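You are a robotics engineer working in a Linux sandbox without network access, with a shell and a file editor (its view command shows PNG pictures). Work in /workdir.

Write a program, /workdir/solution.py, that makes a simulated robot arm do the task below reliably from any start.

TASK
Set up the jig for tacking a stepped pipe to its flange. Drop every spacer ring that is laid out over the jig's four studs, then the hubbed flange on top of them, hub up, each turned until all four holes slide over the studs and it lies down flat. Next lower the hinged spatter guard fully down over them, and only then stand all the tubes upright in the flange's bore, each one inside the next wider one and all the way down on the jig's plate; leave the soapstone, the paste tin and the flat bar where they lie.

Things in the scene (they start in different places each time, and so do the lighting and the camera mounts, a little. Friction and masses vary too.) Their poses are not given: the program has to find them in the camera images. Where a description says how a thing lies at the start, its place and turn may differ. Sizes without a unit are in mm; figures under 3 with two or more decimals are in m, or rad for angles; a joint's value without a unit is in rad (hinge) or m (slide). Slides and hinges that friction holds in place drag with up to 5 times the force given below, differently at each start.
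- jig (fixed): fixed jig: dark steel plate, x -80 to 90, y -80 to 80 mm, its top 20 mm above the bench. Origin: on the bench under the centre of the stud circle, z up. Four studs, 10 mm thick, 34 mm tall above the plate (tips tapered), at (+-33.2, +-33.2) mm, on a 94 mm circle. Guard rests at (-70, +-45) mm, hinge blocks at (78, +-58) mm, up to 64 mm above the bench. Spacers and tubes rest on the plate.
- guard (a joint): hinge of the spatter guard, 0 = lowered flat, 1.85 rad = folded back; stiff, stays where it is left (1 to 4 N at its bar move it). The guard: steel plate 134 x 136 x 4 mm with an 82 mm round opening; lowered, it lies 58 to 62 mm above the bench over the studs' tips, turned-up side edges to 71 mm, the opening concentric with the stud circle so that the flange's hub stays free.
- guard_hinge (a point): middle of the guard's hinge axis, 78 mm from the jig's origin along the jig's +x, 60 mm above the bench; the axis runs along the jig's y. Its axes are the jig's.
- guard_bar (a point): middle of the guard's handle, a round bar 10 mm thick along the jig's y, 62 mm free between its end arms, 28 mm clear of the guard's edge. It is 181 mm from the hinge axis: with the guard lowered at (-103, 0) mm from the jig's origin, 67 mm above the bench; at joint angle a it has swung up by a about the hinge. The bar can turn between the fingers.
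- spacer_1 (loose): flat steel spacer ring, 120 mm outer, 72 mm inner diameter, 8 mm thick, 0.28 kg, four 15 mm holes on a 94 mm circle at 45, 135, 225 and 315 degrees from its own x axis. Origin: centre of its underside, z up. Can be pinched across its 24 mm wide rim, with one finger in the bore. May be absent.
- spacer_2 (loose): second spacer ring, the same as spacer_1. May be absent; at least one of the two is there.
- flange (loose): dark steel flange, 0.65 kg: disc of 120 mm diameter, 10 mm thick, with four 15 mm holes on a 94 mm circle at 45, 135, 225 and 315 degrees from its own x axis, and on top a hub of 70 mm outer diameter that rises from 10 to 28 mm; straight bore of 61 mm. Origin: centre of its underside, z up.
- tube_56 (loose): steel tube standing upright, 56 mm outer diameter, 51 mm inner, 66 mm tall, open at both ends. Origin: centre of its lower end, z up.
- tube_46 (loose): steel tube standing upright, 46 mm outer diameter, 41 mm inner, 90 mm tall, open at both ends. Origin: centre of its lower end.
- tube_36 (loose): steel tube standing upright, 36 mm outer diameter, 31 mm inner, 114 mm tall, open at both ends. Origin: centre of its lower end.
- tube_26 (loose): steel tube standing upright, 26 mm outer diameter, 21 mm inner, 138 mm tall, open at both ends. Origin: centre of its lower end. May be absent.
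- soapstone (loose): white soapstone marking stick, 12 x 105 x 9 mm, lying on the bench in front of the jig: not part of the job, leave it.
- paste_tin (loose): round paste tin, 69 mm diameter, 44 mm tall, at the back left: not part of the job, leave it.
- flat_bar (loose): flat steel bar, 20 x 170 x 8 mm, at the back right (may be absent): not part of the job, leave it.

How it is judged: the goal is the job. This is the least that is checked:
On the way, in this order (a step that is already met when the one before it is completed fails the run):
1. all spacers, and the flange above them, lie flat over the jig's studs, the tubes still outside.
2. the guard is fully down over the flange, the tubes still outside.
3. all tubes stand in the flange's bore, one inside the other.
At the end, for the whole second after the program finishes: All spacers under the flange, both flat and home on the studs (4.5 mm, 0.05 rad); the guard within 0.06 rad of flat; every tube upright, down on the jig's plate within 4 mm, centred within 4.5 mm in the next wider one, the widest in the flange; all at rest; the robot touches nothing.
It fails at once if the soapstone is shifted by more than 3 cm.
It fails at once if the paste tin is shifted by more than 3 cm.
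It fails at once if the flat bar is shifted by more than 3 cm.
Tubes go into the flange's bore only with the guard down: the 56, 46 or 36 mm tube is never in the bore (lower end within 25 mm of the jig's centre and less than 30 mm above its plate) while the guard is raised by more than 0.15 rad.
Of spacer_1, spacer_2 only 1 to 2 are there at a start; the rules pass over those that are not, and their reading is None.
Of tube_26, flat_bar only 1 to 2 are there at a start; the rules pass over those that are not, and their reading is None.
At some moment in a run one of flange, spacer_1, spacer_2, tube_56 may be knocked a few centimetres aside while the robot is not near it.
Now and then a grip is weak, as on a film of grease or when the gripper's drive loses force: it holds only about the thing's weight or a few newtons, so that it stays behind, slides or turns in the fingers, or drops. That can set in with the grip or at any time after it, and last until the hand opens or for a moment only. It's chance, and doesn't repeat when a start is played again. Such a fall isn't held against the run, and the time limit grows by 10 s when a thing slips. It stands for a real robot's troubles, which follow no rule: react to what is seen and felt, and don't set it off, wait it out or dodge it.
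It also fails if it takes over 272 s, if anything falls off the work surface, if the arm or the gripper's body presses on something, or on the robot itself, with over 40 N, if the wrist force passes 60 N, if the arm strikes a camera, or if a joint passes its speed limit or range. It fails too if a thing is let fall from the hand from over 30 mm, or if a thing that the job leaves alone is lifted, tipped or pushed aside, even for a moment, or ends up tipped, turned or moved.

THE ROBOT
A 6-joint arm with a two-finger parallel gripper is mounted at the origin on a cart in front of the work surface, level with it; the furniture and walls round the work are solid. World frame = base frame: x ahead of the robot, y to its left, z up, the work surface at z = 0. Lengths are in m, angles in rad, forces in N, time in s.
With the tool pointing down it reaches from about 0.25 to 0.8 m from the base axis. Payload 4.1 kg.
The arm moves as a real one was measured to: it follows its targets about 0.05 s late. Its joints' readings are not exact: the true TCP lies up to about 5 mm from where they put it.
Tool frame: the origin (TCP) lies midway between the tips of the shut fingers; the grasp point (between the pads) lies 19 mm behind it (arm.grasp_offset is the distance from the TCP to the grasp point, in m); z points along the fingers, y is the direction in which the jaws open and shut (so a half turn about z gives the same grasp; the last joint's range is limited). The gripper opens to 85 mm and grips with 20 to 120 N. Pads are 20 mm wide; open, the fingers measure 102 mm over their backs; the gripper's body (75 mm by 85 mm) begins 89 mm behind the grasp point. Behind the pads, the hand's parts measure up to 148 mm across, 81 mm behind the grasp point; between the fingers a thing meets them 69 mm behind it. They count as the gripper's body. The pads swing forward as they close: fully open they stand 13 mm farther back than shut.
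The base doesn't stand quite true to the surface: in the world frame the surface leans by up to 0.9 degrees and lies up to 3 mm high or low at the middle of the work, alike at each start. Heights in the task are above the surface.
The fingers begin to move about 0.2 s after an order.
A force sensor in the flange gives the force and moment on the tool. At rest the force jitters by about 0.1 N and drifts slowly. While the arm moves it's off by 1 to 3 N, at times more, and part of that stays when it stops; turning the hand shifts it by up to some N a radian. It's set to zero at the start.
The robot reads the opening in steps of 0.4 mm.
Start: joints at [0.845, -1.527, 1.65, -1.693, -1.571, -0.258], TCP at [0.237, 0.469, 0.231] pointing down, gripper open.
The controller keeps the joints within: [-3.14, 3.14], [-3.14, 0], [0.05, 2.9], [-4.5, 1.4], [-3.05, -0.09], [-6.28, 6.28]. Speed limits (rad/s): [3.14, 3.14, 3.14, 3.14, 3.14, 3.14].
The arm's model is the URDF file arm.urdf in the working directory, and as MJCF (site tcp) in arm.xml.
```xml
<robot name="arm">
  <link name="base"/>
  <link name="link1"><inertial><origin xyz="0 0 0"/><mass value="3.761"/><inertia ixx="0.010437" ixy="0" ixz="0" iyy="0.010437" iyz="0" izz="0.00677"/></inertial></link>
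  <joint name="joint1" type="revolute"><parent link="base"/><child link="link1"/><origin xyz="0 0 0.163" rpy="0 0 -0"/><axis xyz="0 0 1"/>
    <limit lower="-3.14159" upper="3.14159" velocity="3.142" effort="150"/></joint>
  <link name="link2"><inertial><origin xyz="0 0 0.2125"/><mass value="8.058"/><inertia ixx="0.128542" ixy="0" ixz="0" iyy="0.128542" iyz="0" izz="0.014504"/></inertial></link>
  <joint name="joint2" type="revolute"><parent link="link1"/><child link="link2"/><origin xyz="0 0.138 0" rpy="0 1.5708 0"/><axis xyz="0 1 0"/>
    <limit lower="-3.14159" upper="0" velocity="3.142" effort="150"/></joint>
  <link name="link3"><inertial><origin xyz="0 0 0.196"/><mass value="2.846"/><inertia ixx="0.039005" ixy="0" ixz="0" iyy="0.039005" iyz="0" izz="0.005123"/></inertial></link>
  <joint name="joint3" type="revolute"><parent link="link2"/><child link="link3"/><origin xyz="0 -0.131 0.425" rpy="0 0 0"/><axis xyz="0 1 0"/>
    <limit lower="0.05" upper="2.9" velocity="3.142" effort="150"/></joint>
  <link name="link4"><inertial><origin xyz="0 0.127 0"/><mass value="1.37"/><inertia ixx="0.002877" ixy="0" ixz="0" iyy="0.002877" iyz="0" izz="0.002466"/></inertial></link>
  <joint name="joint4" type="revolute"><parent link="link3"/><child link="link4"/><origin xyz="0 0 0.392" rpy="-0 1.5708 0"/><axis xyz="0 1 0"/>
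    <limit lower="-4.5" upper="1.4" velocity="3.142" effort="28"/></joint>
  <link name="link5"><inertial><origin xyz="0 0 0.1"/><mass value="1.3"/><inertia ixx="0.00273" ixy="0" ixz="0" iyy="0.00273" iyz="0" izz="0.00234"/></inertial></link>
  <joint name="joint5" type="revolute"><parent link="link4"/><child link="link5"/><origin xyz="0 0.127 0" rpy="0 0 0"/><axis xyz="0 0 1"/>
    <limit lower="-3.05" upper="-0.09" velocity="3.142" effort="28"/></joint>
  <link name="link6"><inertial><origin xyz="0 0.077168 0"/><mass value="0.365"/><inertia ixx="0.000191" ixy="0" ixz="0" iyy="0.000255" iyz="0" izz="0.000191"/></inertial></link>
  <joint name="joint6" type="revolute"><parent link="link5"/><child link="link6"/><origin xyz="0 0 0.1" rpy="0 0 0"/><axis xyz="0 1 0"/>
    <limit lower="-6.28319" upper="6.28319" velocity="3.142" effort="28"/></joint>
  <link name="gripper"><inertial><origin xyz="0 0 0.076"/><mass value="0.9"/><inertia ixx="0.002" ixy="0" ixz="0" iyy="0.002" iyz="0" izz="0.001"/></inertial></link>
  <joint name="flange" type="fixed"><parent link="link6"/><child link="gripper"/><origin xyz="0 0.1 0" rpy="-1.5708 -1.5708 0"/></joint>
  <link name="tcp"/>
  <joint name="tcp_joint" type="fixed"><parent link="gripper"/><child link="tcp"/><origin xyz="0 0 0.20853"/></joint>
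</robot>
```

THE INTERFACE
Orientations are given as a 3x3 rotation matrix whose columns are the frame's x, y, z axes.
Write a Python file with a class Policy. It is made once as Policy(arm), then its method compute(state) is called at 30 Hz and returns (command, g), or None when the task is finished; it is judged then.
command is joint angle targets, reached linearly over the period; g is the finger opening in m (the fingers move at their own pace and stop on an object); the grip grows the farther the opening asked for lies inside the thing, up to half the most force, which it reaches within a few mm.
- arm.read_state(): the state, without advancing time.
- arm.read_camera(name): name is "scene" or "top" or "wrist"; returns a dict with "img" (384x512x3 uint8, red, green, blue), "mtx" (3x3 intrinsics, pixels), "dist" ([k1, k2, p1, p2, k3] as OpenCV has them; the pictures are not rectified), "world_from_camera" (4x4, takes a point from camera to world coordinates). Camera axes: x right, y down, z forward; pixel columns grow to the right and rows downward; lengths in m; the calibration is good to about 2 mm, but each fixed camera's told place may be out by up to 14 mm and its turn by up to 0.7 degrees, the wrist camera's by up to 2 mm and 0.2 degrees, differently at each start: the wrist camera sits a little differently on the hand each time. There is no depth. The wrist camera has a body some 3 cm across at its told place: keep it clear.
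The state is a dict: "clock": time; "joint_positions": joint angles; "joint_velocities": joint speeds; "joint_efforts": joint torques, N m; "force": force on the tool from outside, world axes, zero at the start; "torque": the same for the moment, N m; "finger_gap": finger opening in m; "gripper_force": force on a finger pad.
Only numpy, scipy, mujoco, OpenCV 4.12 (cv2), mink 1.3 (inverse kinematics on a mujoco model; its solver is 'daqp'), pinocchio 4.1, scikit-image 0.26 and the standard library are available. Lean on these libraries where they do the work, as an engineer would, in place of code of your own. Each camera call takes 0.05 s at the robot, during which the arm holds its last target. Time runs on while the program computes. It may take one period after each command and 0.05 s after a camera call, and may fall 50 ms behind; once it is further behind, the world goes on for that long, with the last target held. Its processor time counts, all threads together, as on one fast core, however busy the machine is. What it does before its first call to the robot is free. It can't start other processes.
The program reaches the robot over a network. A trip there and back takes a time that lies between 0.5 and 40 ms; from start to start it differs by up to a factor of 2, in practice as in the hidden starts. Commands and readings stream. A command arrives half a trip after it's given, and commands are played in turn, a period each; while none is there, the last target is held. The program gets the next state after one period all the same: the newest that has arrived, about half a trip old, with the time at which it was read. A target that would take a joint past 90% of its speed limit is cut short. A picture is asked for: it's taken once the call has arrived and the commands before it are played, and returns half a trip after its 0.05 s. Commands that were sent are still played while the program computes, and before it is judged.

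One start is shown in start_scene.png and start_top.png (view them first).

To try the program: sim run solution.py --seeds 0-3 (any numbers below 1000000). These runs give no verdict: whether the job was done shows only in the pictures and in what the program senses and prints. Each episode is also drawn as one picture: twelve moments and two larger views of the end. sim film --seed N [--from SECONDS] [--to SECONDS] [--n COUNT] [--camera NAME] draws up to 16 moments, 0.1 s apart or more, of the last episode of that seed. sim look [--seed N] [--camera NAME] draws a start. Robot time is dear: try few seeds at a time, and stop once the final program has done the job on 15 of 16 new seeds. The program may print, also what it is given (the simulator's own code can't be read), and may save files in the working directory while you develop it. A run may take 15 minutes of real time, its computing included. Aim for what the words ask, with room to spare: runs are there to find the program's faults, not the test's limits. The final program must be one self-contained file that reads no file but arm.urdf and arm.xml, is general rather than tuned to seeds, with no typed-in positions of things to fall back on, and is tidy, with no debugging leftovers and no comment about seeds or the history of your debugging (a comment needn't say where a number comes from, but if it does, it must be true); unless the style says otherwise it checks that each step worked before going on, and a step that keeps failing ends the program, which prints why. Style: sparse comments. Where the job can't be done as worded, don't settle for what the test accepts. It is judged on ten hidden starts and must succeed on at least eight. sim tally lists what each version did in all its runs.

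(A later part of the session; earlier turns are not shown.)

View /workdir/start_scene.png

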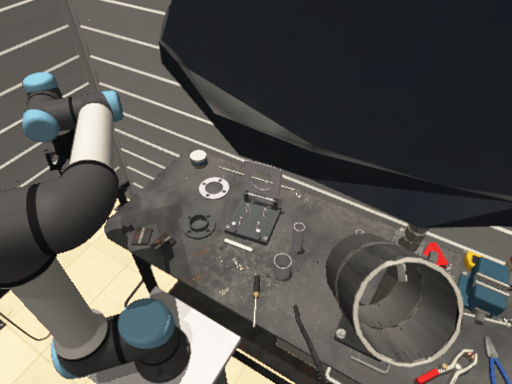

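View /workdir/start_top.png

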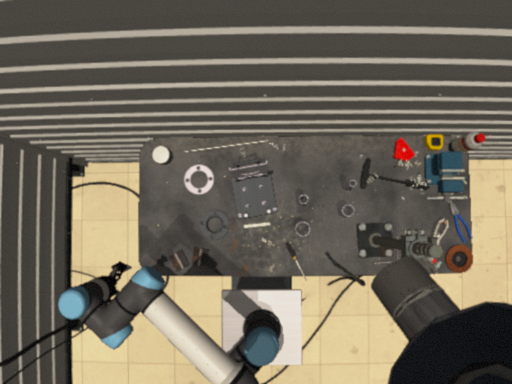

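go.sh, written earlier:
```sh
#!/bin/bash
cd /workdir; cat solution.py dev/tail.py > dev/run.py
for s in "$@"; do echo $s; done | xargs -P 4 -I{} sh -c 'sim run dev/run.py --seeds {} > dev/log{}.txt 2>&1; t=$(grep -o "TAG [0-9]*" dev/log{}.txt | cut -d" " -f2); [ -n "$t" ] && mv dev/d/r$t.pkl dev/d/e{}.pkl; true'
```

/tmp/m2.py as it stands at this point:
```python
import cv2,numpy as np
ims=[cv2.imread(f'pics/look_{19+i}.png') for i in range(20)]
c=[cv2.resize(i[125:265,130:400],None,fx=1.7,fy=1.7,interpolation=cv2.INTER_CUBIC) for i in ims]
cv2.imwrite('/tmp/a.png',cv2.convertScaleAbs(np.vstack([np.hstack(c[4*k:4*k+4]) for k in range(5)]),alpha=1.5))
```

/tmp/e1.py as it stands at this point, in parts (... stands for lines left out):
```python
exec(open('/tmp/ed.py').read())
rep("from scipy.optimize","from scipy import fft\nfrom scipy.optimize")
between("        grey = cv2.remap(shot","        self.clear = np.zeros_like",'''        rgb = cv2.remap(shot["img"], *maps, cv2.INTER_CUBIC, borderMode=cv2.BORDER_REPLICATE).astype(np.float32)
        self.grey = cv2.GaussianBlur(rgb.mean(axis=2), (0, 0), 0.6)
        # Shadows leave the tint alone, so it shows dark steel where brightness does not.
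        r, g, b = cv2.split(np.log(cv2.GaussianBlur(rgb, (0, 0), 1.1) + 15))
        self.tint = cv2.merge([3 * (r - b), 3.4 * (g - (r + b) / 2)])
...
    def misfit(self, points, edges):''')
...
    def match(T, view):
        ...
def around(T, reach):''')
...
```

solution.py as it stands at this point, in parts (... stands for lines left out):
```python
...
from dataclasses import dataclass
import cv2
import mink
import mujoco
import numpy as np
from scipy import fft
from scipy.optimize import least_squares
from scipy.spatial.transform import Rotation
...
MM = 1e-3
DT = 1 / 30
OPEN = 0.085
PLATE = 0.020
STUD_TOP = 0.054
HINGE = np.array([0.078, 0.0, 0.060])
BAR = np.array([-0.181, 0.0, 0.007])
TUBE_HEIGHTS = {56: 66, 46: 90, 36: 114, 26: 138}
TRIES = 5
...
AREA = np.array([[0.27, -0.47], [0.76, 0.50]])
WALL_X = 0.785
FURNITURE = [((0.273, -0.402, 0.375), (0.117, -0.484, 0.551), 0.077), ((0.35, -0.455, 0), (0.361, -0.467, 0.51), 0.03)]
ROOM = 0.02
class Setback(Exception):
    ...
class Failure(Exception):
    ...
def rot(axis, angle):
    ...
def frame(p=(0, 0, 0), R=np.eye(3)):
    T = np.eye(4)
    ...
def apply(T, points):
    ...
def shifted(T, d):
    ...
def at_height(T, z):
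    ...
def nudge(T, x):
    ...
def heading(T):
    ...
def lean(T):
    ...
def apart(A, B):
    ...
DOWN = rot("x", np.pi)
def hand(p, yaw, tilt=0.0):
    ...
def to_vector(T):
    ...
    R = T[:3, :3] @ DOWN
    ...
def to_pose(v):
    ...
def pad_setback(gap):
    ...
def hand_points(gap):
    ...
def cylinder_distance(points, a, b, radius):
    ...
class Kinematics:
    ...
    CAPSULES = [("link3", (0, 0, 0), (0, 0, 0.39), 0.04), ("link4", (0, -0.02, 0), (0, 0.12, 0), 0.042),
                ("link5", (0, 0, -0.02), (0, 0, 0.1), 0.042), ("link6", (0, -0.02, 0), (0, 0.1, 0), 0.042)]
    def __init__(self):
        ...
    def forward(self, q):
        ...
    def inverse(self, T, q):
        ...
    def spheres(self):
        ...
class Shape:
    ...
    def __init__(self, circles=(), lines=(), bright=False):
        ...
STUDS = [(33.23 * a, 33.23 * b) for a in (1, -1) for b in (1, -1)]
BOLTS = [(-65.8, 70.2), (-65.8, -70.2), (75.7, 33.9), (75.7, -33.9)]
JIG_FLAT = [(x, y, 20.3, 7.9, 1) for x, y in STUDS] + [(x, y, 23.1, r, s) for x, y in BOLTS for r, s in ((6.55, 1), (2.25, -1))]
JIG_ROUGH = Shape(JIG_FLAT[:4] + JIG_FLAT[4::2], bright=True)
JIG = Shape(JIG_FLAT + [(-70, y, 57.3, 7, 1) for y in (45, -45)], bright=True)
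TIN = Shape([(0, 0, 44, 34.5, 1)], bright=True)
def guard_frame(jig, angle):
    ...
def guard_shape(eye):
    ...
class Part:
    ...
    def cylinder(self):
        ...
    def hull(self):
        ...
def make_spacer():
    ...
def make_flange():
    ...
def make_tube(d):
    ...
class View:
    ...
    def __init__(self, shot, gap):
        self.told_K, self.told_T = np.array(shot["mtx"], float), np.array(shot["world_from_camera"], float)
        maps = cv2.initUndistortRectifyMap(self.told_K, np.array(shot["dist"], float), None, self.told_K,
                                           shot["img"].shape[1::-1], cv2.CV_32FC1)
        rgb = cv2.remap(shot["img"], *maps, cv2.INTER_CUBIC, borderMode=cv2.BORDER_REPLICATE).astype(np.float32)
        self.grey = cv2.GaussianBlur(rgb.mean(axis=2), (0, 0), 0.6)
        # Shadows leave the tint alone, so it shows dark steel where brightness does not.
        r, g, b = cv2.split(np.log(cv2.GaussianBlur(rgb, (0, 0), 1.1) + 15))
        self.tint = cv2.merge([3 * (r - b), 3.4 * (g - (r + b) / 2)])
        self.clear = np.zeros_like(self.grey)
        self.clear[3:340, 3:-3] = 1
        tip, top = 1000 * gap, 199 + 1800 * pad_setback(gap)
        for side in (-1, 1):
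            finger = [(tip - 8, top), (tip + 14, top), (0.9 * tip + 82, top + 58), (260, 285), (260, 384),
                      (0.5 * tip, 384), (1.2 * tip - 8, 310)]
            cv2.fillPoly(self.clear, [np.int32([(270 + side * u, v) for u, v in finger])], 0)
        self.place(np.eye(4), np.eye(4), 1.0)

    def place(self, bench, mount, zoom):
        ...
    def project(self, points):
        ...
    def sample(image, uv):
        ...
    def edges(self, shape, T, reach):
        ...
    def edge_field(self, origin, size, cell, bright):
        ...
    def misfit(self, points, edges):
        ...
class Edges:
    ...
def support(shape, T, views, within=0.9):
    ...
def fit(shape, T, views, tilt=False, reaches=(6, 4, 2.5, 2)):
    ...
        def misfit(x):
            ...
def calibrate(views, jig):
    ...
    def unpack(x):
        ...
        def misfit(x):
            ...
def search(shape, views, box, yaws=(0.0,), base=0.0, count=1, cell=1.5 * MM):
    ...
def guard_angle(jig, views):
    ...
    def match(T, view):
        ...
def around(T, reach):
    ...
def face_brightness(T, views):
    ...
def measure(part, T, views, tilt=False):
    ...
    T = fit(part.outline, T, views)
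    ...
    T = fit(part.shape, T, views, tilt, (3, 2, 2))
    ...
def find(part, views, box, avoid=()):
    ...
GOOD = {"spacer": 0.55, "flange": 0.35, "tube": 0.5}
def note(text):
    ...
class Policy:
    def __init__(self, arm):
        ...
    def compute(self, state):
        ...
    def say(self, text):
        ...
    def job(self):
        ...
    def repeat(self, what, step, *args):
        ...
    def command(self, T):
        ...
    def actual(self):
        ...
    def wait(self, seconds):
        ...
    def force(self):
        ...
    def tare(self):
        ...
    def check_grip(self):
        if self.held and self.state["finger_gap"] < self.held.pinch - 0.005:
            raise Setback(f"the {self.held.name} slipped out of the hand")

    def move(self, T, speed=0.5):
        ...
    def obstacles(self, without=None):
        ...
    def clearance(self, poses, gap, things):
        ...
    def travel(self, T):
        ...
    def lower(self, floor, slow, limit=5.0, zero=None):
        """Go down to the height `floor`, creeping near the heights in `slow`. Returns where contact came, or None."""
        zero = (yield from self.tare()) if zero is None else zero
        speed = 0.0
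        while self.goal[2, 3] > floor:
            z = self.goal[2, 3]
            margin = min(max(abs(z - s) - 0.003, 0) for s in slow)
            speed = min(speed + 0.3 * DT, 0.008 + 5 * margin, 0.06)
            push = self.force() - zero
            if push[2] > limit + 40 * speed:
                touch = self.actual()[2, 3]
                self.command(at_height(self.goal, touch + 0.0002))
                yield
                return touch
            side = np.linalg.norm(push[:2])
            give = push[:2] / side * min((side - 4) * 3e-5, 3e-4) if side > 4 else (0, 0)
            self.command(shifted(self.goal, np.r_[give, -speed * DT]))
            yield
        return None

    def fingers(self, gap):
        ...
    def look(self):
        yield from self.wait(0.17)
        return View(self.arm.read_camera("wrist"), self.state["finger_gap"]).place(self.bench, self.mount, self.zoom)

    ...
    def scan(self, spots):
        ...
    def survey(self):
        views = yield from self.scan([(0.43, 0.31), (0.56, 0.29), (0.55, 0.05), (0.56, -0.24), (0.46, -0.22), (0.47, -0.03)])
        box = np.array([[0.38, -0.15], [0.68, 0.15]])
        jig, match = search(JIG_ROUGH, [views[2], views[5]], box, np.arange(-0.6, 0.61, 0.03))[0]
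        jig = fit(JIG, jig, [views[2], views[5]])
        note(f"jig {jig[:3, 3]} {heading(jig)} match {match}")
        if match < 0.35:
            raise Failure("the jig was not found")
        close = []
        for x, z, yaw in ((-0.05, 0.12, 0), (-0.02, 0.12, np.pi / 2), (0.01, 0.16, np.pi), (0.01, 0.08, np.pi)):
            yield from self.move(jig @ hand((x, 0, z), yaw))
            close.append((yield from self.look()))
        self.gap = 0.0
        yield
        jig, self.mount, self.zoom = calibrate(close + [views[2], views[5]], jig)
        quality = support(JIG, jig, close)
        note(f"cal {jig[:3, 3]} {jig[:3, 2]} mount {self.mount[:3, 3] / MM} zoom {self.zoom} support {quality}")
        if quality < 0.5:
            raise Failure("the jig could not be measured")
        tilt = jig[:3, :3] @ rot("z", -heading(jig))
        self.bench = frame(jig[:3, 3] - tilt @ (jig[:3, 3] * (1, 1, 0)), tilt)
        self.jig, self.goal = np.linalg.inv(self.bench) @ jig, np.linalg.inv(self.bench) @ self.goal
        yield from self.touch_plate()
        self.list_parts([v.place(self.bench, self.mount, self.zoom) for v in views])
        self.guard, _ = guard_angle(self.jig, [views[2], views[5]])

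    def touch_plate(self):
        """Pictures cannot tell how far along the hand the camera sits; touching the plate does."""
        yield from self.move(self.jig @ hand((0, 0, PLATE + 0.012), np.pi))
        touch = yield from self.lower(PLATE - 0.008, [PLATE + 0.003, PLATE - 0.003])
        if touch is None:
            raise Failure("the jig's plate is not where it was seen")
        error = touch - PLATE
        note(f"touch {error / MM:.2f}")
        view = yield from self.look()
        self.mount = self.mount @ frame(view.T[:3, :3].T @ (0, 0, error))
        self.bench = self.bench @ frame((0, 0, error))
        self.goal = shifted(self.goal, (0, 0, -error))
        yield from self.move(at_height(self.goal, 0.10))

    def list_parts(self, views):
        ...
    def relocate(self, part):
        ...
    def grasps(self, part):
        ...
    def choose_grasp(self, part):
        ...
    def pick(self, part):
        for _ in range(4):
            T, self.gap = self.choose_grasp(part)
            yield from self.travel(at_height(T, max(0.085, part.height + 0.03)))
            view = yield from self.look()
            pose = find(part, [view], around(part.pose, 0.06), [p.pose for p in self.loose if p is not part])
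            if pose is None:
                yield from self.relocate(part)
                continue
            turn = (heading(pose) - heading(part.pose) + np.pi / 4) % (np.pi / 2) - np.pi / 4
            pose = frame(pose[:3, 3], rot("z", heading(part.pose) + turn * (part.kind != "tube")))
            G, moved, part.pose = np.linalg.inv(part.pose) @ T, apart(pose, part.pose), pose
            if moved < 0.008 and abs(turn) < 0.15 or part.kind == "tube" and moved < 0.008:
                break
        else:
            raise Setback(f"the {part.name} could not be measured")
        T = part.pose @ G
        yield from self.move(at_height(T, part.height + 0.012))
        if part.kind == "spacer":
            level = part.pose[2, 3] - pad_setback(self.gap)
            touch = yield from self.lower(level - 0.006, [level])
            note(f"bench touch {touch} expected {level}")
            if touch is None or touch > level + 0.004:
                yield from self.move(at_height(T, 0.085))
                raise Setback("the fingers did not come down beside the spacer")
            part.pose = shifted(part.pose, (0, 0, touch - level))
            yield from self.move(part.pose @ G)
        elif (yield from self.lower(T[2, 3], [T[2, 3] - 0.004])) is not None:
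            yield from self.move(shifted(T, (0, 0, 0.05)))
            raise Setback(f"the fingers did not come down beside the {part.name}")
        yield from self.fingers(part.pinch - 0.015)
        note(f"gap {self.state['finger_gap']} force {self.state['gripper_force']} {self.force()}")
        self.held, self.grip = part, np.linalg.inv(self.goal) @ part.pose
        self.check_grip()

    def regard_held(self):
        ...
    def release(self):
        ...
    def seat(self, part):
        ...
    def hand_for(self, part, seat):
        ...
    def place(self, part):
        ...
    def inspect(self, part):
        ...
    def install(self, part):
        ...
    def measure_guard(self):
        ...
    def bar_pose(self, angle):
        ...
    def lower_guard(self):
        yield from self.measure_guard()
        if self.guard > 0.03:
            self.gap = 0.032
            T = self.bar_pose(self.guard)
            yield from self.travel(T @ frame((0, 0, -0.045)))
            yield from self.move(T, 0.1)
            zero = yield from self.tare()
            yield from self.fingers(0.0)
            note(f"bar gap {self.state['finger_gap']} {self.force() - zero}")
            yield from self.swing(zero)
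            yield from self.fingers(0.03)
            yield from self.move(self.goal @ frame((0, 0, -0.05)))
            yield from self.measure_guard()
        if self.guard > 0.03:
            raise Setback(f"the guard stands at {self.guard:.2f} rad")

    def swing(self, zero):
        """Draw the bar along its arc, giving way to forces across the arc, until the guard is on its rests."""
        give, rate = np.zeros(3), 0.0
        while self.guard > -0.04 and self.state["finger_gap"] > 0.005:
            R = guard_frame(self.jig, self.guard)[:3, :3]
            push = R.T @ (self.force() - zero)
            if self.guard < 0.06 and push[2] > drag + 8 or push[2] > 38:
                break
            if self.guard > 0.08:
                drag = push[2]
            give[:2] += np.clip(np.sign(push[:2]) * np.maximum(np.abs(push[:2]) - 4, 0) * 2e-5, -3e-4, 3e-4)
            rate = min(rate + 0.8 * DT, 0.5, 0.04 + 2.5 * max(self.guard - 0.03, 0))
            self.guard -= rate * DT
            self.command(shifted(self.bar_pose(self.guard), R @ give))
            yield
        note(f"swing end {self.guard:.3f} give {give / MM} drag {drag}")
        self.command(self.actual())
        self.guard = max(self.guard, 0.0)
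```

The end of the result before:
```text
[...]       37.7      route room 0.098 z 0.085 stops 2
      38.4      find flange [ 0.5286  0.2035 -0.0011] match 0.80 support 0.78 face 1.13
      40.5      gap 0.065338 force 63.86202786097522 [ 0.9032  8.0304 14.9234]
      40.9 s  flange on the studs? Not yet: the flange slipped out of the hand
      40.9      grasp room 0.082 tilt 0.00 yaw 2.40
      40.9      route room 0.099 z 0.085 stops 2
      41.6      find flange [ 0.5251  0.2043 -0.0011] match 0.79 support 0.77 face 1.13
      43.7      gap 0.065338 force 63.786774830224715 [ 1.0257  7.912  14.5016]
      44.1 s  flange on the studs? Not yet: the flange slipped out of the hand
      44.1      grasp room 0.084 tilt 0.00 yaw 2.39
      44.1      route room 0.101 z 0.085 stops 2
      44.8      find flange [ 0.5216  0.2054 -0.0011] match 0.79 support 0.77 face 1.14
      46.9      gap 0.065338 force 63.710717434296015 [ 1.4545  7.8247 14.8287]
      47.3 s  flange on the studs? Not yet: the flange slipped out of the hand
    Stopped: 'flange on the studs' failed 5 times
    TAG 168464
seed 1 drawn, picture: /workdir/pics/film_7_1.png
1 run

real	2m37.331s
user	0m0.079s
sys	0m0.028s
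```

```bash
cd /workdir; cat > dev/tr.py <<'E'
import pickle,sys,numpy as np
np.set_printoptions(precision=2,suppress=True,linewidth=170)
S,T=pickle.load(open(f'dev/d/e{sys.argv[1]}.pkl','rb'))
a,b=map(float,sys.argv[2:4]);st=int(sys.argv[4]) if len(sys.argv)>4 else 1
for r in T[(T[:,0]>=a)&(T[:,0]<=b)][::st]:print(f'{r[0]:.2f}',r[1:4].round(1),r[4:7],f'gap {r[7]*1e3:.1f} gf {r[8]:.0f}',(r[9:12]*1e3).round(1),(r[12:15]*1e3).round(1))
E
cat > dev/sh.py <<'E'
import pickle,sys,numpy as np,cv2
sys.path.insert(0,'.')
from solution import View
S,T=pickle.load(open(f'dev/d/e{sys.argv[1]}.pkl','rb'))
a,b=map(float,sys.argv[2:4]);ims=[]
for s in S:
    if a<=s['t']<=b:
        im=s['img'][:,:,::-1].copy()
        if s['name']=='wrist':
            v=View(s,s['gap']);cs,_=cv2.findContours(v.clear.astype(np.uint8),cv2.RETR_LIST,cv2.CHAIN_APPROX_SIMPLE);cv2.drawContours(im,cs,-1,(0,200,0),1)
        cv2.putText(im,f"{s['t']:.1f} {s['held']} {s['gap']*1e3:.0f}",(5,20),0,.6,(0,255,255),2);ims.append(im)
n=3 if len(ims)<=9 else 4
ims+=[ims[0]*0]*(-len(ims)%n)
cv2.imwrite('/tmp/a.png',np.vstack([np.hstack(ims[i:i+n]) for i in range(0,len(ims),n)]))
E
python dev/tr.py 1 14.3 15.0; echo; python dev/tr.py 1 21.8 23.2; echo;  python dev/tr.py 1 26 29.3 2; echo; python dev/tr.py 1 33.3 34.6 2; python dev/sh.py 1 7 35
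```

View /tmp/a.png

```text
14.31 [-1.6 10.5  0.5] [ 0.05  0.   -0.17] gap 0.0 gf 0 [572.5 -13.8  24.1] [572.5 -13.8  24.8]
14.34 [-2.  10.5  0.5] [ 0.05  0.01 -0.17] gap 0.0 gf 0 [572.5 -13.8  23.8] [572.5 -13.8  24.6]
14.38 [-2.  10.5  0.5] [ 0.04 -0.01 -0.17] gap 0.0 gf 0 [572.5 -13.8  23.6] [572.5 -13.8  24.3]
14.41 [-2.1 10.6  0.1] [ 0.05 -0.   -0.17] gap 0.0 gf 0 [572.5 -13.8  23.3] [572.5 -13.8  24.1]
14.44 [-2.2 10.5 -0.3] [ 0.05 -0.01 -0.17] gap 0.0 gf 0 [572.5 -13.8  23. ] [572.5 -13.8  23.8]
14.47 [-2.  10.6 -0.1] [ 0.04 -0.01 -0.17] gap 0.0 gf 0 [572.5 -13.8  22.8] [572.5 -13.8  23.5]
14.51 [-1.8 10.8 -0. ] [ 0.04 -0.   -0.17] gap 0.0 gf 0 [572.5 -13.8  22.5] [572.5 -13.8  23.3]
14.54 [-1.8 10.7  0.3] [ 0.04 -0.   -0.17] gap 0.0 gf 0 [572.5 -13.8  22.2] [572.5 -13.8  23. ]
14.57 [-1.8 10.7  0.1] [ 0.05 -0.   -0.17] gap 0.0 gf 0 [572.5 -13.8  22. ] [572.5 -13.8  22.7]
14.61 [-1.9 10.6  0.3] [ 0.05 -0.   -0.17] gap 0.0 gf 0 [572.5 -13.8  21.7] [572.5 -13.8  22.5]
14.64 [-5.5 11.1  8. ] [ 0.22  1.13 -0.15] gap 0.0 gf 4 [572.5 -13.8  22.4] [572.5 -13.8  22.2]
14.68 [-7.9 11.6 12.8] [ 0.38  1.89 -0.16] gap 0.0 gf 7 [572.5 -13.8  22.4] [572.5 -13.8  22.2]
14.71 [-2.6 10.9  1. ] [ 0.12  0.26 -0.17] gap 0.0 gf 1 [572.5 -13.8  22.4] [572.5 -13.8  22.3]
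14.74 [-1.9 10.3  0.7] [ 0.05 -0.01 -0.18] gap 0.0 gf 0 [572.5 -13.8  22.4] [572.5 -13.8  22.5]
14.78 [-1.6 10.5  0. ] [ 0.04 -0.01 -0.17] gap 0.0 gf 0 [572.5 -13.8  22.4] [572.5 -13.8  22.5]
14.81 [-1.6 10.4 -0.1] [ 0.04  0.01 -0.18] gap 0.0 gf 0 [572.5 -13.8  22.4] [572.5 -13.8  22.5]
14.84 [-1.7 10.6  0.4] [ 0.04 -0.01 -0.17] gap 0.0 gf 0 [572.5 -13.8  20.4] [572.5 -13.8  20.2]
14.94 [-1.9 10.7  0.1] [ 0.04 -0.01 -0.17] gap 0.0 gf 0 [572.5 -13.8  21.5] [572.5 -13.8  20.2]
14.97 [-1.5 10.5  0.1] [ 0.04 -0.02 -0.17] gap 0.0 gf 0 [572.5 -13.8  24.1] [572.4 -13.8  20.3]

21.80 [-3.1 10.7  0.6] [ 0.04  0.   -0.19] gap 38.1 gf 0 [456.6 425.7   1.1] [456.6 425.7   1.8]
21.83 [-3.1 10.7  0.9] [ 0.05  0.01 -0.19] gap 38.1 gf 0 [456.6 425.7   0.9] [456.6 425.7   1.6]
21.87 [-3.3 10.3  0.7] [ 0.04  0.   -0.18] gap 38.1 gf 0 [456.6 425.7   0.6] [456.6 425.7   1.3]
21.90 [-3.2 10.7  0.7] [ 0.05 -0.01 -0.18] gap 38.1 gf 0 [456.6 425.7   0.3] [456.6 425.7   1.1]
21.93 [-3.4 10.6  0.2] [ 0.04  0.01 -0.18] gap 38.1 gf 0 [456.6 425.7   0.1] [456.6 425.7   0.8]
21.97 [-3.5 10.6  0.1] [ 0.05  0.01 -0.17] gap 38.1 gf 0 [456.6 425.7  -0.2] [456.6 425.7   0.5]
22.00 [-3.4 10.3  0.3] [ 0.04  0.01 -0.18] gap 38.1 gf 0 [456.6 425.7  -0.5] [456.6 425.7   0.3]
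22.03 [-6.1  8.8  7.1] [-0.49  0.86 -0.17] gap 38.1 gf 4 [456.6 425.7   0.2] [456.6 425.7   0. ]
22.07 [-7.7  7.4 11.2] [-0.9   1.41 -0.16] gap 38.1 gf 5 [456.6 425.7   0.4] [456.6 425.7   0. ]
22.10 [-4.1  9.9  1.4] [-0.15  0.24 -0.19] gap 38.1 gf 1 [456.6 425.7   1.2] [456.6 425.7   0.1]
22.13 [-3.1 10.7 -0.1] [ 0.06 -0.01 -0.18] gap 38.1 gf 0 [456.6 425.7   2. ] [456.6 425.7   0.3]
22.17 [-3.1 10.6 -0.2] [ 0.04  0.01 -0.18] gap 38.1 gf 0 [456.6 425.7   2.2] [456.6 425.7   0.7]
22.20 [-3.4 10.1  0.2] [ 0.04  0.01 -0.18] gap 38.1 gf 0 [456.6 425.7   2.2] [456.6 425.7   1.3]
22.23 [-2.8 10.3  0.4] [ 0.04 -0.01 -0.18] gap 38.1 gf 0 [456.6 425.7   2.2] [456.6 425.7   1.9]
22.27 [-2.8 10.2  0.3] [ 0.04 -0.   -0.18] gap 38.1 gf 0 [456.6 425.7   2.2] [456.7 425.7   2.2]
22.30 [-3.1 10.4  0.4] [ 0.04  0.01 -0.18] gap 38.1 gf 0 [456.6 425.7   2.2] [456.7 425.7   2.3]
22.33 [-3.2 10.4  0.4] [ 0.04 -0.   -0.18] gap 38.1 gf 0 [456.6 425.7   2.2] [456.7 425.7   2.2]
22.37 [-3.1 10.5  0.2] [ 0.04 -0.   -0.18] gap 38.1 gf 0 [456.6 425.7   2.2] [456.6 425.7   2.2]
22.40 [-3.4 10.6  0.2] [ 0.05  0.01 -0.18] gap 38.1 gf 0 [456.6 425.7   2.2] [456.6 425.7   2.2]
22.43 [-3.1 10.2  0.2] [ 0.04  0.   -0.18] gap 36.6 gf 0 [456.6 425.7   2.2] [456.6 425.7   2.2]
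22.47 [-3.4 10.5  0.4] [ 0.04  0.   -0.18] gap 32.0 gf 0 [456.6 425.7   2.2] [456.6 425.7   2.2]
22.50 [-3.4 10.2  0.6] [-0.2  -0.08 -0.17] gap 26.9 gf 1 [456.6 425.7   2.2] [456.6 425.7   2.2]
22.53 [-6.5  9.8 10.4] [-0.25  0.9  -0.14] gap 22.6 gf 30 [456.6 425.7   2.2] [456.7 425.8   2.3]
22.57 [-3.9 10.8  5.2] [-0.01  0.24 -0.22] gap 19.7 gf 57 [456.6 425.7   2.2] [456.9 426.    2.7]
22.60 [-4.3 11.1  6.8] [ 0.08  0.31 -0.22] gap 19.7 gf 57 [456.6 425.7   2.2] [456.9 426.    2.7]
22.63 [-4.3 10.7  6.6] [ 0.07  0.32 -0.22] gap 19.7 gf 57 [456.6 425.7   2.2] [456.9 426.    2.7]
22.67 [-4.1 10.8  6.4] [ 0.08  0.32 -0.23] gap 19.7 gf 57 [456.6 425.7   2.2] [456.9 426.    2.7]
22.70 [-4.4 10.7  6.6] [ 0.08  0.31 -0.22] gap 19.7 gf 57 [456.6 425.7   2.4] [456.9 426.    2.7]
22.73 [-4.3 10.7  6.3] [ 0.09  0.29 -0.23] gap 19.7 gf 57 [456.6 425.7   3.9] [456.9 426.    2.7]
22.77 [-2.9 11.6  3. ] [ 0.25 -0.06 -0.22] gap 19.7 gf 57 [456.6 425.7   6.6] [456.8 426.    2.8]
22.80 [-3.2 11.2 -2. ] [ 0.1  -0.1  -0.15] gap 19.7 gf 57 [456.6 425.7   9.8] [456.6 425.8   3.1]
22.83 [-3.2 10.3 -4.6] [ 0.15  0.11 -0.19] gap 19.7 gf 56 [456.6 425.7  12.4] [456.3 425.6   4.3]
22.87 [-3.  10.6 -3.7] [ 0.14  0.1  -0.19] gap 19.7 gf 56 [456.6 425.7  13.9] [456.2 425.4   6.6]
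22.90 [-2.8 10.6 -2.3] [ 0.14  0.07 -0.18] gap 19.7 gf 56 [456.6 425.7  14.2] [456.3 425.5   9.5]
22.93 [-2.7 11.1 -1.1] [ 0.15  0.04 -0.18] gap 19.7 gf 56 [456.6 425.7  14.2] [456.5 425.6  12.1]
22.97 [-3.2 11.  -1.2] [ 0.17  0.02 -0.19] gap 19.7 gf 56 [456.6 425.7  14.2] [456.6 425.8  13.7]
23.00 [-3.6 10.6 -2. ] [ 0.17  0.04 -0.19] gap 19.7 gf 56 [456.6 425.7  14.2] [456.7 425.8  14.2]
23.03 [-3.7 10.7 -2.8] [ 0.16  0.05 -0.19] gap 19.7 gf 56 [456.6 425.7  14.2] [456.6 425.7  14.2]
23.07 [-3.5 11.2 -2.8] [ 0.16  0.06 -0.19] gap 19.7 gf 56 [456.6 425.7  14.2] [456.5 425.7  14.1]
23.10 [-3.7 10.8 -2.8] [ 0.16  0.07 -0.19] gap 19.7 gf 56 [456.6 425.7  14.3] [456.5 425.7  14. ]

26.01 [-1.6 10.3 -2. ] [ 0.19 -0.05 -0.16] gap 19.7 gf 56 [563.6  32.8  60.9] [563.7  32.9  70.1]
26.07 [-1.1 10.2 -4.5] [ 0.21  0.01 -0.17] gap 19.7 gf 56 [563.6  32.8  60.6] [563.2  32.9  62.4]
26.14 [-2.1 10.1 -3.9] [ 0.22  0.01 -0.17] gap 19.7 gf 56 [563.6  32.8  60.6] [563.   33.   59.9]
26.21 [-1.5 10.8 -2.9] [ 0.19 -0.03 -0.18] gap 19.7 gf 56 [563.6  32.8  60.6] [563.2  32.9  60. ]
26.27 [-1.6 10.6 -2.7] [ 0.2  -0.01 -0.17] gap 19.7 gf 56 [563.6  32.8  60.6] [563.3  32.9  60.2]
26.34 [-1.7 10.7 -2.7] [ 0.2  -0.01 -0.18] gap 19.7 gf 56 [563.6  32.8  60.2] [563.4  32.9  60.3]
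26.41 [-2.  10.3 -2.7] [ 0.19 -0.02 -0.17] gap 19.7 gf 56 [563.6  32.8  59.2] [563.4  32.9  60.2]
26.48 [-1.8 10.8 -3. ] [ 0.2  -0.03 -0.17] gap 19.7 gf 56 [563.6  32.8  58.5] [563.4  32.9  59.4]
26.54 [-1.8 10.3 -3.2] [ 0.19 -0.01 -0.17] gap 19.7 gf 56 [563.6  32.8  58. ] [563.3  32.9  58.6]
26.61 [-1.8 10.4 -3.1] [ 0.19 -0.01 -0.17] gap 19.7 gf 56 [563.6  32.8  57.5] [563.3  32.9  57.9]
26.68 [-1.7 10.1 -2.4] [ 0.19 -0.02 -0.16] gap 19.7 gf 56 [563.6  32.8  56.9] [563.4  32.9  57.4]
26.74 [-1.6  9.9 -2.7] [ 0.2  -0.01 -0.17] gap 19.7 gf 56 [563.6  32.8  56.4] [563.4  32.9  56.9]
26.81 [-1.5 10.  -2.2] [ 0.19 -0.01 -0.18] gap 19.7 gf 56 [563.6  32.8  55.9] [563.4  32.9  56.4]
26.88 [-1.9 10.3 -2.2] [ 0.2  -0.01 -0.16] gap 19.7 gf 56 [563.6  32.8  55.3] [563.4  32.9  55.8]
26.94 [-1.9 10.4 -2.8] [ 0.2  -0.02 -0.18] gap 19.7 gf 56 [563.6  32.8  54.8] [563.4  32.9  55.3]
27.01 [-1.8 10.5 -2.7] [ 0.2  -0.02 -0.17] gap 19.7 gf 56 [563.6  32.8  54.3] [563.4  32.9  54.8]
27.07 [-1.5 10.6 -2.7] [ 0.2  -0.02 -0.16] gap 19.7 gf 56 [563.6  32.8  53.7] [563.4  32.9  54.2]
27.14 [-1.7 10.1 -2.8] [ 0.2  -0.01 -0.17] gap 19.7 gf 56 [563.6  32.8  53.2] [563.4  32.9  53.7]
27.21 [-1.6  9.9 -3. ] [ 0.2  -0.02 -0.17] gap 19.7 gf 56 [563.6  32.8  52.7] [563.4  32.9  53.2]
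27.27 [-1.3 10.4 -2.9] [ 0.2  -0.02 -0.16] gap 19.7 gf 56 [563.6  32.8  52.1] [563.4  32.9  52.6]
27.34 [-1.4 10.4 -2.6] [ 0.2  -0.01 -0.17] gap 19.7 gf 56 [563.6  32.8  51.4] [563.4  32.9  52.1]
27.41 [-1.9 10.6 -2.6] [ 0.21 -0.01 -0.17] gap 19.7 gf 56 [563.6  32.8  50.4] [563.4  32.9  51.5]
27.48 [-1.8 10.4 -2.6] [ 0.2  -0.02 -0.17] gap 19.7 gf 56 [563.6  32.8  49. ] [563.4  32.9  50.6]
27.54 [-1.3 10.4 -2.4] [ 0.2  -0.01 -0.17] gap 19.7 gf 56 [563.6  32.8  47.1] [563.4  32.9  49.4]
27.61 [-1.4 10.5 -2.1] [ 0.19 -0.   -0.17] gap 19.7 gf 56 [563.6  32.8  44.6] [563.4  32.9  47.7]
27.68 [-1.3  9.9 -2. ] [ 0.2  -0.   -0.18] gap 19.7 gf 56 [563.6  32.8  41.1] [563.4  32.9  45.5]
27.74 [-2.2 10.4 -1.7] [ 0.2   0.   -0.18] gap 19.7 gf 56 [563.6  32.8  37.1] [563.4  32.9  42.5]
27.81 [-2.1 10.5 -2.1] [ 0.2  -0.01 -0.17] gap 19.7 gf 56 [563.6  32.8  33.3] [563.4  32.9  38.6]
27.88 [-1.8 10.5 -3.4] [ 0.2  -0.02 -0.18] gap 19.7 gf 56 [563.6  32.8  30.4] [563.4  32.9  34.6]
27.94 [-1.7 10.7 -2.8] [ 0.21 -0.02 -0.17] gap 19.7 gf 56 [563.6  32.8  28.4] [563.3  32.9  31.3]
28.01 [-1.3 10.2 -2.4] [ 0.21 -0.01 -0.17] gap 19.7 gf 56 [563.6  32.8  27.1] [563.3  32.9  28.9]
28.07 [-1.1 10.2 -2.7] [ 0.2  -0.02 -0.15] gap 19.7 gf 56 [563.6  32.8  26.1] [563.3  32.9  27.3]
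28.14 [-1.2 10.2 -2.5] [ 0.2  -0.02 -0.17] gap 19.7 gf 56 [563.6  32.8  25.5] [563.3  32.9  26.2]
28.21 [-1.1 10.6 -2.7] [ 0.2  -0.02 -0.16] gap 19.7 gf 56 [563.6  32.8  24.9] [563.3  32.9  25.4]
28.27 [-1.3  9.9 -2.7] [ 0.2  -0.02 -0.16] gap 19.7 gf 56 [563.6  32.8  24.4] [563.3  32.9  24.9]
28.34 [-1.  10.2 -2.7] [ 0.2  -0.01 -0.16] gap 19.7 gf 56 [563.6  32.8  23.9] [563.3  32.9  24.4]
28.41 [-1.1 10.  -2.8] [ 0.19 -0.01 -0.16] gap 19.7 gf 56 [563.6  32.8  23.3] [563.3  32.9  23.8]
28.48 [-1.1 10.  -2.4] [ 0.19 -0.02 -0.16] gap 19.7 gf 56 [563.6  32.8  22.8] [563.3  32.9  23.3]
28.54 [-1.6  9.6 -2.5] [ 0.19 -0.01 -0.17] gap 19.7 gf 56 [563.6  32.8  22.3] [563.3  32.9  22.8]
28.61 [-1.3  9.9 -2.5] [ 0.19 -0.02 -0.17] gap 19.7 gf 56 [563.6  32.8  21.7] [563.4  32.9  22.2]
28.68 [-1.8 10.2 -1.7] [ 0.18 -0.01 -0.17] gap 19.7 gf 56 [563.6  32.8  21.2] [563.4  32.9  21.7]
28.74 [-3.3 10.7  7. ] [ 0.31  0.49 -0.16] gap 19.7 gf 57 [563.6  32.8  21.8] [563.6  32.9  21.6]
28.81 [-1.2  9.9 -1.9] [ 0.17 -0.11 -0.16] gap 19.7 gf 56 [563.6  32.8  21.8] [563.6  32.9  21.7]
28.88 [-1.4 10.3 -1.7] [ 0.16 -0.15 -0.17] gap 19.7 gf 56 [563.6  32.8  21.8] [563.5  32.9  21.7]
28.94 [-1.1 10.2 -1.3] [ 0.17 -0.12 -0.17] gap 19.7 gf 56 [563.6  32.8  21.8] [563.5  32.9  21.7]
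29.01 [-1.5 10.  -1. ] [-0.09 -0.07 -0.16] gap 25.8 gf 1 [563.6  32.8  21.8] [563.4  32.9  21.6]
29.07 [-1.6 10.4  0.3] [ 0.06 -0.03 -0.17] gap 35.9 gf 0 [563.6  32.8  21.8] [563.5  32.8  21.8]
29.14 [-1.5 10.5 -0.2] [ 0.06 -0.03 -0.17] gap 38.1 gf 0 [563.6  32.8  21.8] [563.6  32.8  21.8]
29.21 [-1.2 10.6 -0. ] [ 0.06 -0.02 -0.18] gap 38.1 gf 0 [563.6  32.8  21.8] [563.6  32.8  21.8]
29.27 [-1.4 10.8 -0. ] [ 0.06 -0.04 -0.18] gap 38.1 gf 0 [563.6  32.8  23.4] [563.6  32.8  21.8]

33.31 [2.5 6.2 0.5] [ 0.03 -0.03 -0.09] gap 85.1 gf 0 [535.7 202.5   8. ] [535.7 202.5  12.7]
33.38 [ 1.7  6.4 -0.4] [ 0.02 -0.03 -0.08] gap 85.1 gf 0 [535.7 202.5   6. ] [535.7 202.5   9.2]
33.44 [ 2.   7.1 -0.2] [ 0.03 -0.02 -0.09] gap 85.1 gf 0 [535.7 202.5   4.5] [535.6 202.5   6.7]
33.51 [1.7 7.  0.1] [ 0.03 -0.02 -0.09] gap 85.1 gf 0 [535.7 202.5   3.5] [535.6 202.5   5. ]
33.58 [1.7 6.8 0.3] [ 0.03 -0.04 -0.09] gap 85.1 gf 0 [535.7 202.5   3.5] [535.6 202.5   3.8]
33.64 [1.6 6.8 0.4] [ 0.03 -0.02 -0.08] gap 85.1 gf 0 [535.7 202.5   3.5] [535.6 202.5   3.4]
33.71 [1.8 7.1 0.1] [ 0.03 -0.02 -0.08] gap 85.1 gf 0 [535.7 202.5   3.5] [535.7 202.5   3.5]
33.77 [ 1.6  7.  -0.1] [ 0.03 -0.04 -0.09] gap 83.6 gf 0 [535.7 202.5   3.5] [535.7 202.5   3.5]
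33.84 [ 1.7  7.1 -0.1] [ 0.03 -0.02 -0.09] gap 74.0 gf 0 [535.7 202.5   3.5] [535.7 202.5   3.5]
33.91 [-2.8  7.2 26. ] [-0.44  2.13 -0.07] gap 65.3 gf 62 [535.7 202.5   3.5] [536.2 202.6   4.3]
33.98 [ 0.6  7.4 14.5] [-0.12  0.83 -0.1 ] gap 65.3 gf 64 [535.7 202.5   3.5] [536.4 202.6   4.6]
34.04 [ 0.6  7.6 14.5] [-0.11  0.81 -0.1 ] gap 65.3 gf 64 [535.7 202.5   3.8] [536.4 202.6   4.6]
34.11 [2.8 8.  8.7] [ 0.01  0.02 -0.1 ] gap 65.3 gf 64 [535.7 202.5   7.9] [536.4 202.6   4.6]
34.17 [ 0.9  6.7 -9.9] [ 0.02  0.16 -0.08] gap 65.0 gf 68 [535.7 202.5  13.8] [535.3 202.4   5.8]
34.24 [ 1.4  6.6 -6.5] [ 0.01  0.03 -0.08] gap 65.0 gf 68 [535.7 202.5  15.5] [534.9 202.3  10.6]
34.31 [ 1.9  6.5 -5.4] [ 0.05 -0.12 -0.08] gap 65.0 gf 68 [535.7 202.5  15.5] [535.5 202.4  14.7]
34.38 [ 1.6  6.3 -6.9] [ 0.04 -0.03 -0.08] gap 65.0 gf 68 [535.7 202.5  15.5] [535.4 202.4  15.2]
34.44 [ 1.7  6.7 -6.9] [ 0.03 -0.03 -0.08] gap 65.0 gf 68 [535.7 202.5  15.7] [535.2 202.4  15. ]
34.58 [ 1.9  6.7 -7. ] [ 0.04 -0.08 -0.09] gap 65.0 gf 68 [535.7 202.5  19.5] [535.1 202.4  15. ]
```

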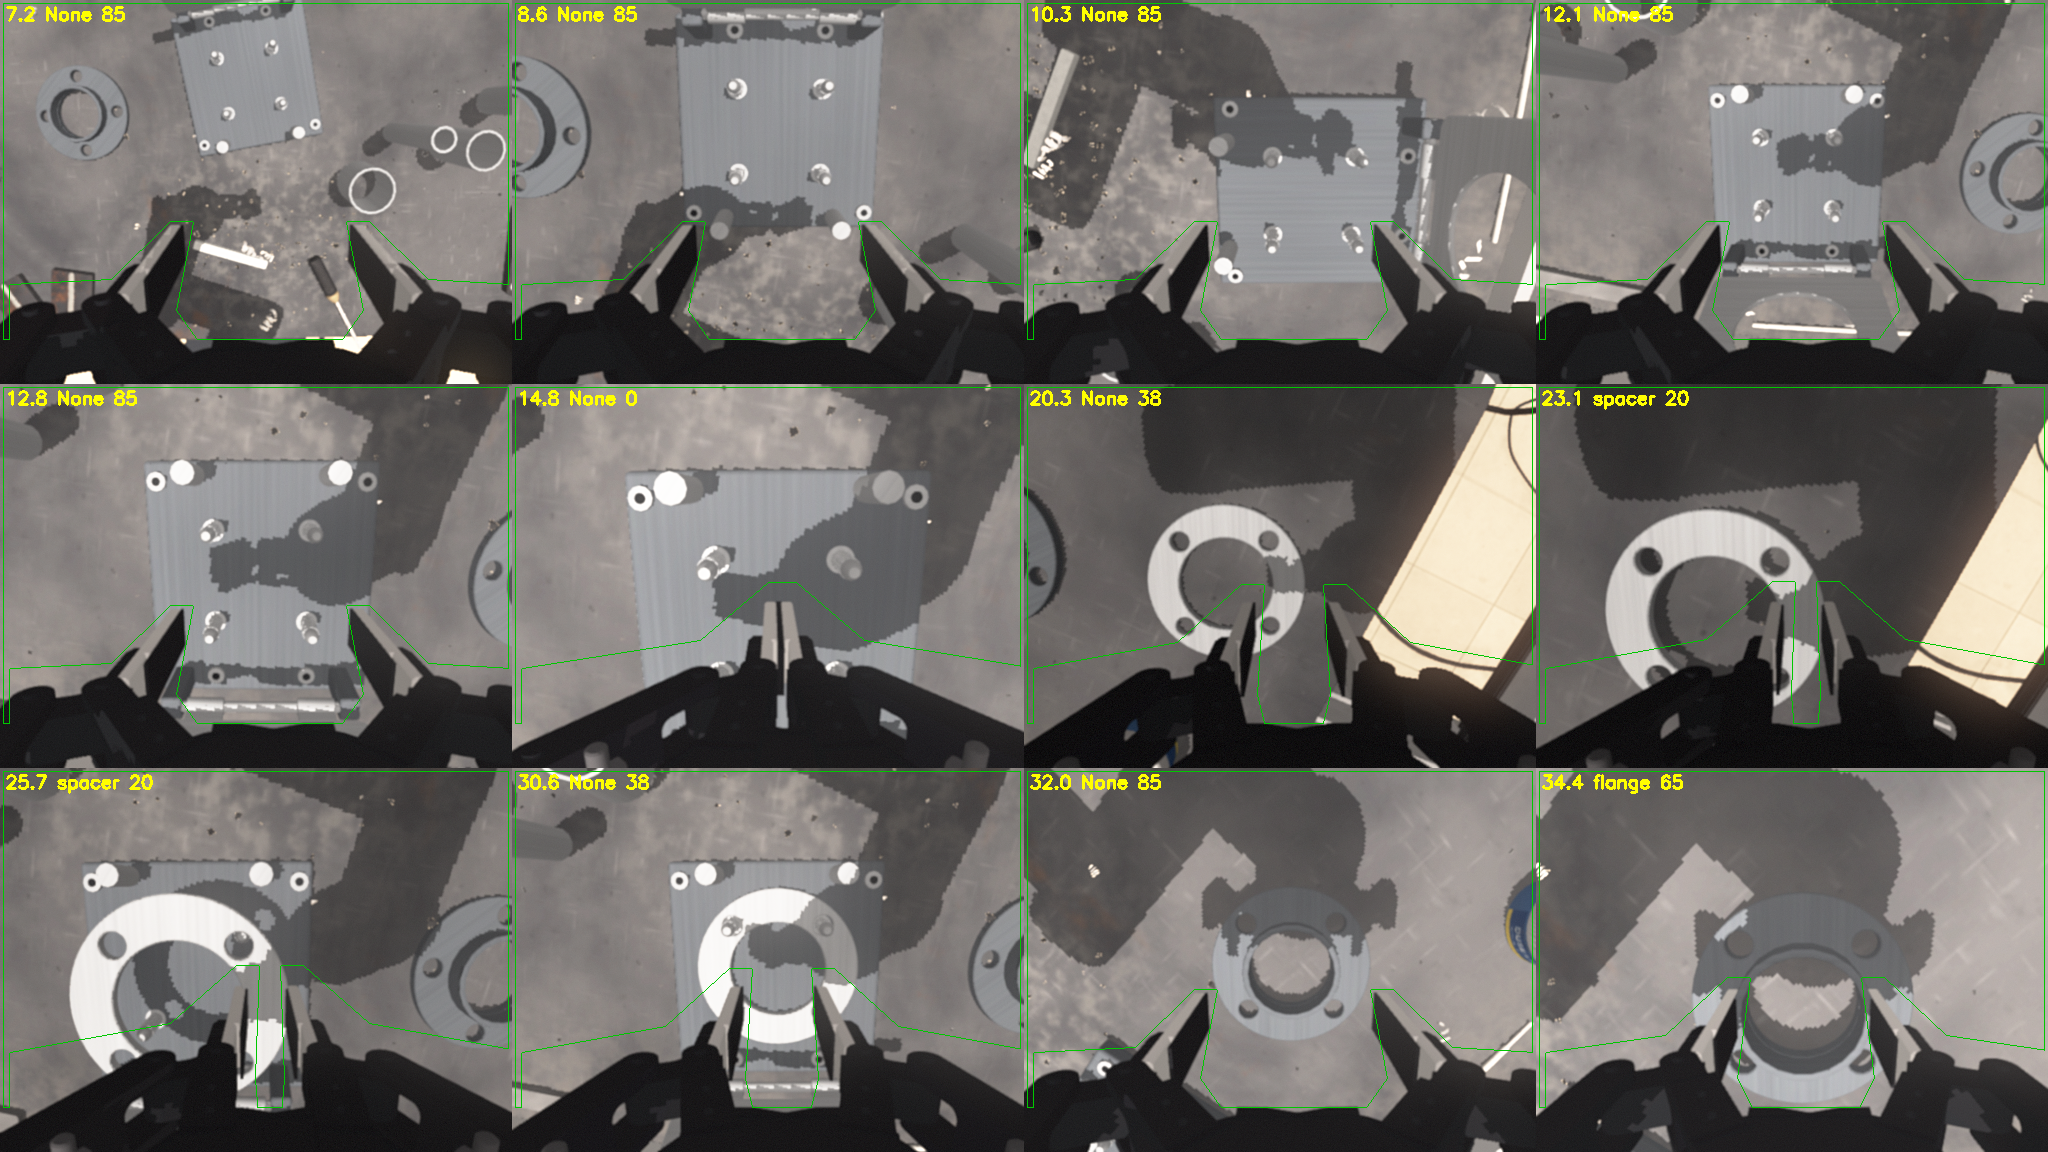

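```bash
cd /workdir; cat > /tmp/e2.py <<'E'
exec(open('/tmp/ed.py').read())
rep("self.held.pinch - 0.005","self.held.pinch - 0.009")
between("        tip, top = 1000","            cv2.fillPoly",'''        u, top = 1000 * gap, 210 + 850 * pad_setback(gap)
        for side in (-1, 1):
            finger = [(0.95 * u - 4, top), (u + 17, top), (1.4 * u + 42, 272), (280, 345 - 0.6 * u), (280, 384), (0.5 * u, 384), (1.1 * u - 4, 310)]
''')
rep("(270 + side * u, v) for u, v in finger","(270 + side * x, y) for x, y in finger")
rep('''        return View(self.arm.read_camera("wrist"), self.state["finger_gap"]).place''','''        gap = self.held.pinch if self.held else self.state["finger_gap"]
        return View(self.arm.read_camera("wrist"), gap).place''')
rep("0.008 + 5 * margin","0.010 + 6 * margin")
rep('''        self.gap = 0.0
        yield
        jig, self''','''        self.gap = 0.0
        yield
        jig, self''')
rep("guard_angle(self.jig, [views[2], views[5]])","guard_angle(self.jig, [views[2], close[1].place(self.bench, self.mount, self.zoom)])")
rep('''        view = yield from self.look()
        self.mount = self.mount @ frame(view.T[:3, :3].T @ (0, 0, error))
''','''        self.mount = self.mount @ frame(view.T[:3, :3].T @ (0, 0, error))
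''')
rep("def touch_plate(self):","def touch_plate(self, view):")
rep("self.touch_plate()","self.touch_plate(close[-1])")
rep("        give, rate = np.zeros(3), 0.0","        give, rate, drag = np.zeros(3), 0.0, 20.0")
open('solution.py','w').write(s)
E
python /tmp/e2.py; time dev/go.sh 1; cat dev/log1.txt
```

```text
seed 1: ran (69.52 s, 4.79 s of it while the program computed)
  peaks (forces smoothed over 0.04 s; joint_speed as a share of its limit): {'wrist_N': 18.98, 'joint_speed': 0.85}
  printed:
       6.6      jig [ 0.572  -0.0114  0.0035] 0.18803285810617235 match 0.7188363671302795
      12.1      cal [ 0.5725 -0.0138  0.0009] [ 0.0105 -0.0056  0.9999] mount [2.2099 0.2264 0.0652] zoom 1.0061789759865767 support 0.8312003666135682
      13.6      touch 2.23
      14.2      find spacer [0.4777 0.3825 0.0004] match 0.99 support 0.91 face 1.97
      14.2      find flange [ 0.5353  0.2005 -0.005 ] match 0.78 support 0.62 face 1.10
      14.2      find flange [0.6453 0.3727 0.0062] match 0.45 support 0.28 face 1.02
      14.2      find tube_56 [ 0.4444 -0.1574 -0.0005] match 0.72 support 0.72 face 0.96
      14.2      find tube_46 [ 0.4938 -0.275  -0.0023] match 0.77 support 0.81 face 1.00
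      14.2      find tube_36 [ 0.5513 -0.3301 -0.0023] match 0.93 support 0.90 face 1.02
      14.2      find tube_26 [ 0.5093 -0.2006 -0.0016] match 0.77 support 0.84 face 0.99
      14.2      find tube_26 [ 0.3326 -0.0285  0.0125] match 0.36 support 0.43 face 1.00
      14.2 s  found spacer, flange, tube_56, tube_46, tube_36, tube_26
      14.2      guard 1.67 score 0.49 other 0.35
      14.2      grasp room 0.116 tilt 0.00 yaw 3.59
      14.2      route room 0.047 z 0.100 stops 2
      18.9      find spacer [0.4775 0.3825 0.0005] match 0.98 support 0.98 face 2.12
      20.6      bench touch 0.0003098651146599858 expected -0.0007052712646094181
      21.2      gap 0.019745 force 62.47239130824191 [-2.969  11.3836  3.7393]
      21.6      held d [-0.15  0.62 -5.13] rot [ 0.0545 -0.0049 -0.0068] support 0.96
      21.6      route room 0.014 z 0.101 stops 2
      24.2      held d [ 0.01  0.1  -0.02] rot [ 0.004   0.0005 -0.0013] support 0.93
      26.8      touch -0.9257558212688067 rim 34.0 at (0, 0) drift [0. 0.]
      27.7      route room 0.047 z 0.100 stops 2
      28.7      inspect d [-0.43  0.79 -0.93] lean 0.008 support 0.83
      28.7 s  spacer on the studs
      28.7      grasp room 0.091 tilt 0.00 yaw 2.40
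      28.7      route room 0.041 z 0.100 stops 2
      30.0      find flange [ 0.5357  0.2025 -0.001 ] match 0.80 support 0.78 face 1.12
      32.1      gap 0.065338 force 64.04623391521874 [ 0.7596  8.4014 14.5942]
      32.5      held d [-0.19 -0.19 -0.87] rot [ 0.0009  0.0055 -0.0015] support 0.73
      32.5      route room 0.012 z 0.084 stops 2
      34.1      held d [ 0.2   0.61 -0.7 ] rot [ 0.0077 -0.      0.0019] support 0.60
      36.6      touch -1.6452740373836885 rim 26.0 at (0, 0) drift [0. 0.]
      37.4      route room 0.047 z 0.101 stops 2
      38.1      inspect d [-0.47  0.19 -2.43] lean 0.014 support 0.48
      38.1 s  flange on the studs
      38.1      route room 0.049 z 0.279 stops 2
      40.6      guard 1.67 score 0.65 other 0.46
      40.6      route room 0.045 z 0.279 stops 2
      43.5      bar gap 0.004667 [0.2352 0.2707 2.8226]
      43.5      swing end 1.670 give [0. 0. 0.] drag 20.0
      44.5      route room 0.030 z 0.279 stops 2
      45.4      guard 1.67 score 0.66 other 0.45
      45.4 s  guard down? Not yet: the guard stands at 1.67 rad
      45.4      route room 0.049 z 0.279 stops 2
      45.8      guard 1.67 score 0.66 other 0.45
      45.8      route room 0.045 z 0.279 stops 2
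      48.7      bar gap 0.005026 [0.0544 0.1219 2.0772]
      50.2      swing end 1.068 give [-0.3097  0.      0.    ] drag 9.227528371404492
      51.2      route room 0.031 z 0.263 stops 2
      52.1      guard 1.11 score 0.51 other 0.39
      52.1 s  guard down? Not yet: the guard stands at 1.11 rad
      52.1      route room 0.045 z 0.265 stops 2
      52.7      guard 1.11 score 0.51 other 0.43
      52.7      route room 0.045 z 0.265 stops 2
      55.5      bar gap 0.004667 [-7.0752  0.1633  5.5085]
      55.5      swing end 1.110 give [0. 0. 0.] drag 20.0
      56.5      route room 0.031 z 0.265 stops 2
      57.5      guard 1.11 score 0.49 other 0.42
      57.5 s  guard down? Not yet: the guard stands at 1.11 rad
      57.5      route room 0.045 z 0.265 stops 2
      57.9      guard 1.11 score 0.50 other 0.43
      57.9      route room 0.045 z 0.265 stops 2
      60.7      bar gap 0.004667 [-6.223  -0.1135  4.7561]
      60.7      swing end 1.110 give [0. 0. 0.] drag 20.0
      61.7      route room 0.031 z 0.265 stops 2
      62.7      guard 1.11 score 0.49 other 0.43
      62.7 s  guard down? Not yet: the guard stands at 1.11 rad
      62.7      route room 0.045 z 0.265 stops 2
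      63.1      guard 1.11 score 0.50 other 0.43
      63.1      route room 0.045 z 0.265 stops 2
      66.0      bar gap 0.004667 [-6.7065 -0.0006  4.6622]
      66.0      swing end 1.110 give [0. 0. 0.] drag 20.0
      67.0      route room 0.031 z 0.265 stops 2
      67.9      guard 1.11 score 0.49 other 0.43
      67.9 s  guard down? Not yet: the guard stands at 1.11 rad
    Stopped: 'guard down' failed 5 times
    TAG 170546
seed 1 drawn, picture: /workdir/pics/film_8_1.png
1 run

real	2m21.941s
user	0m0.079s
sys	0m0.029s
```

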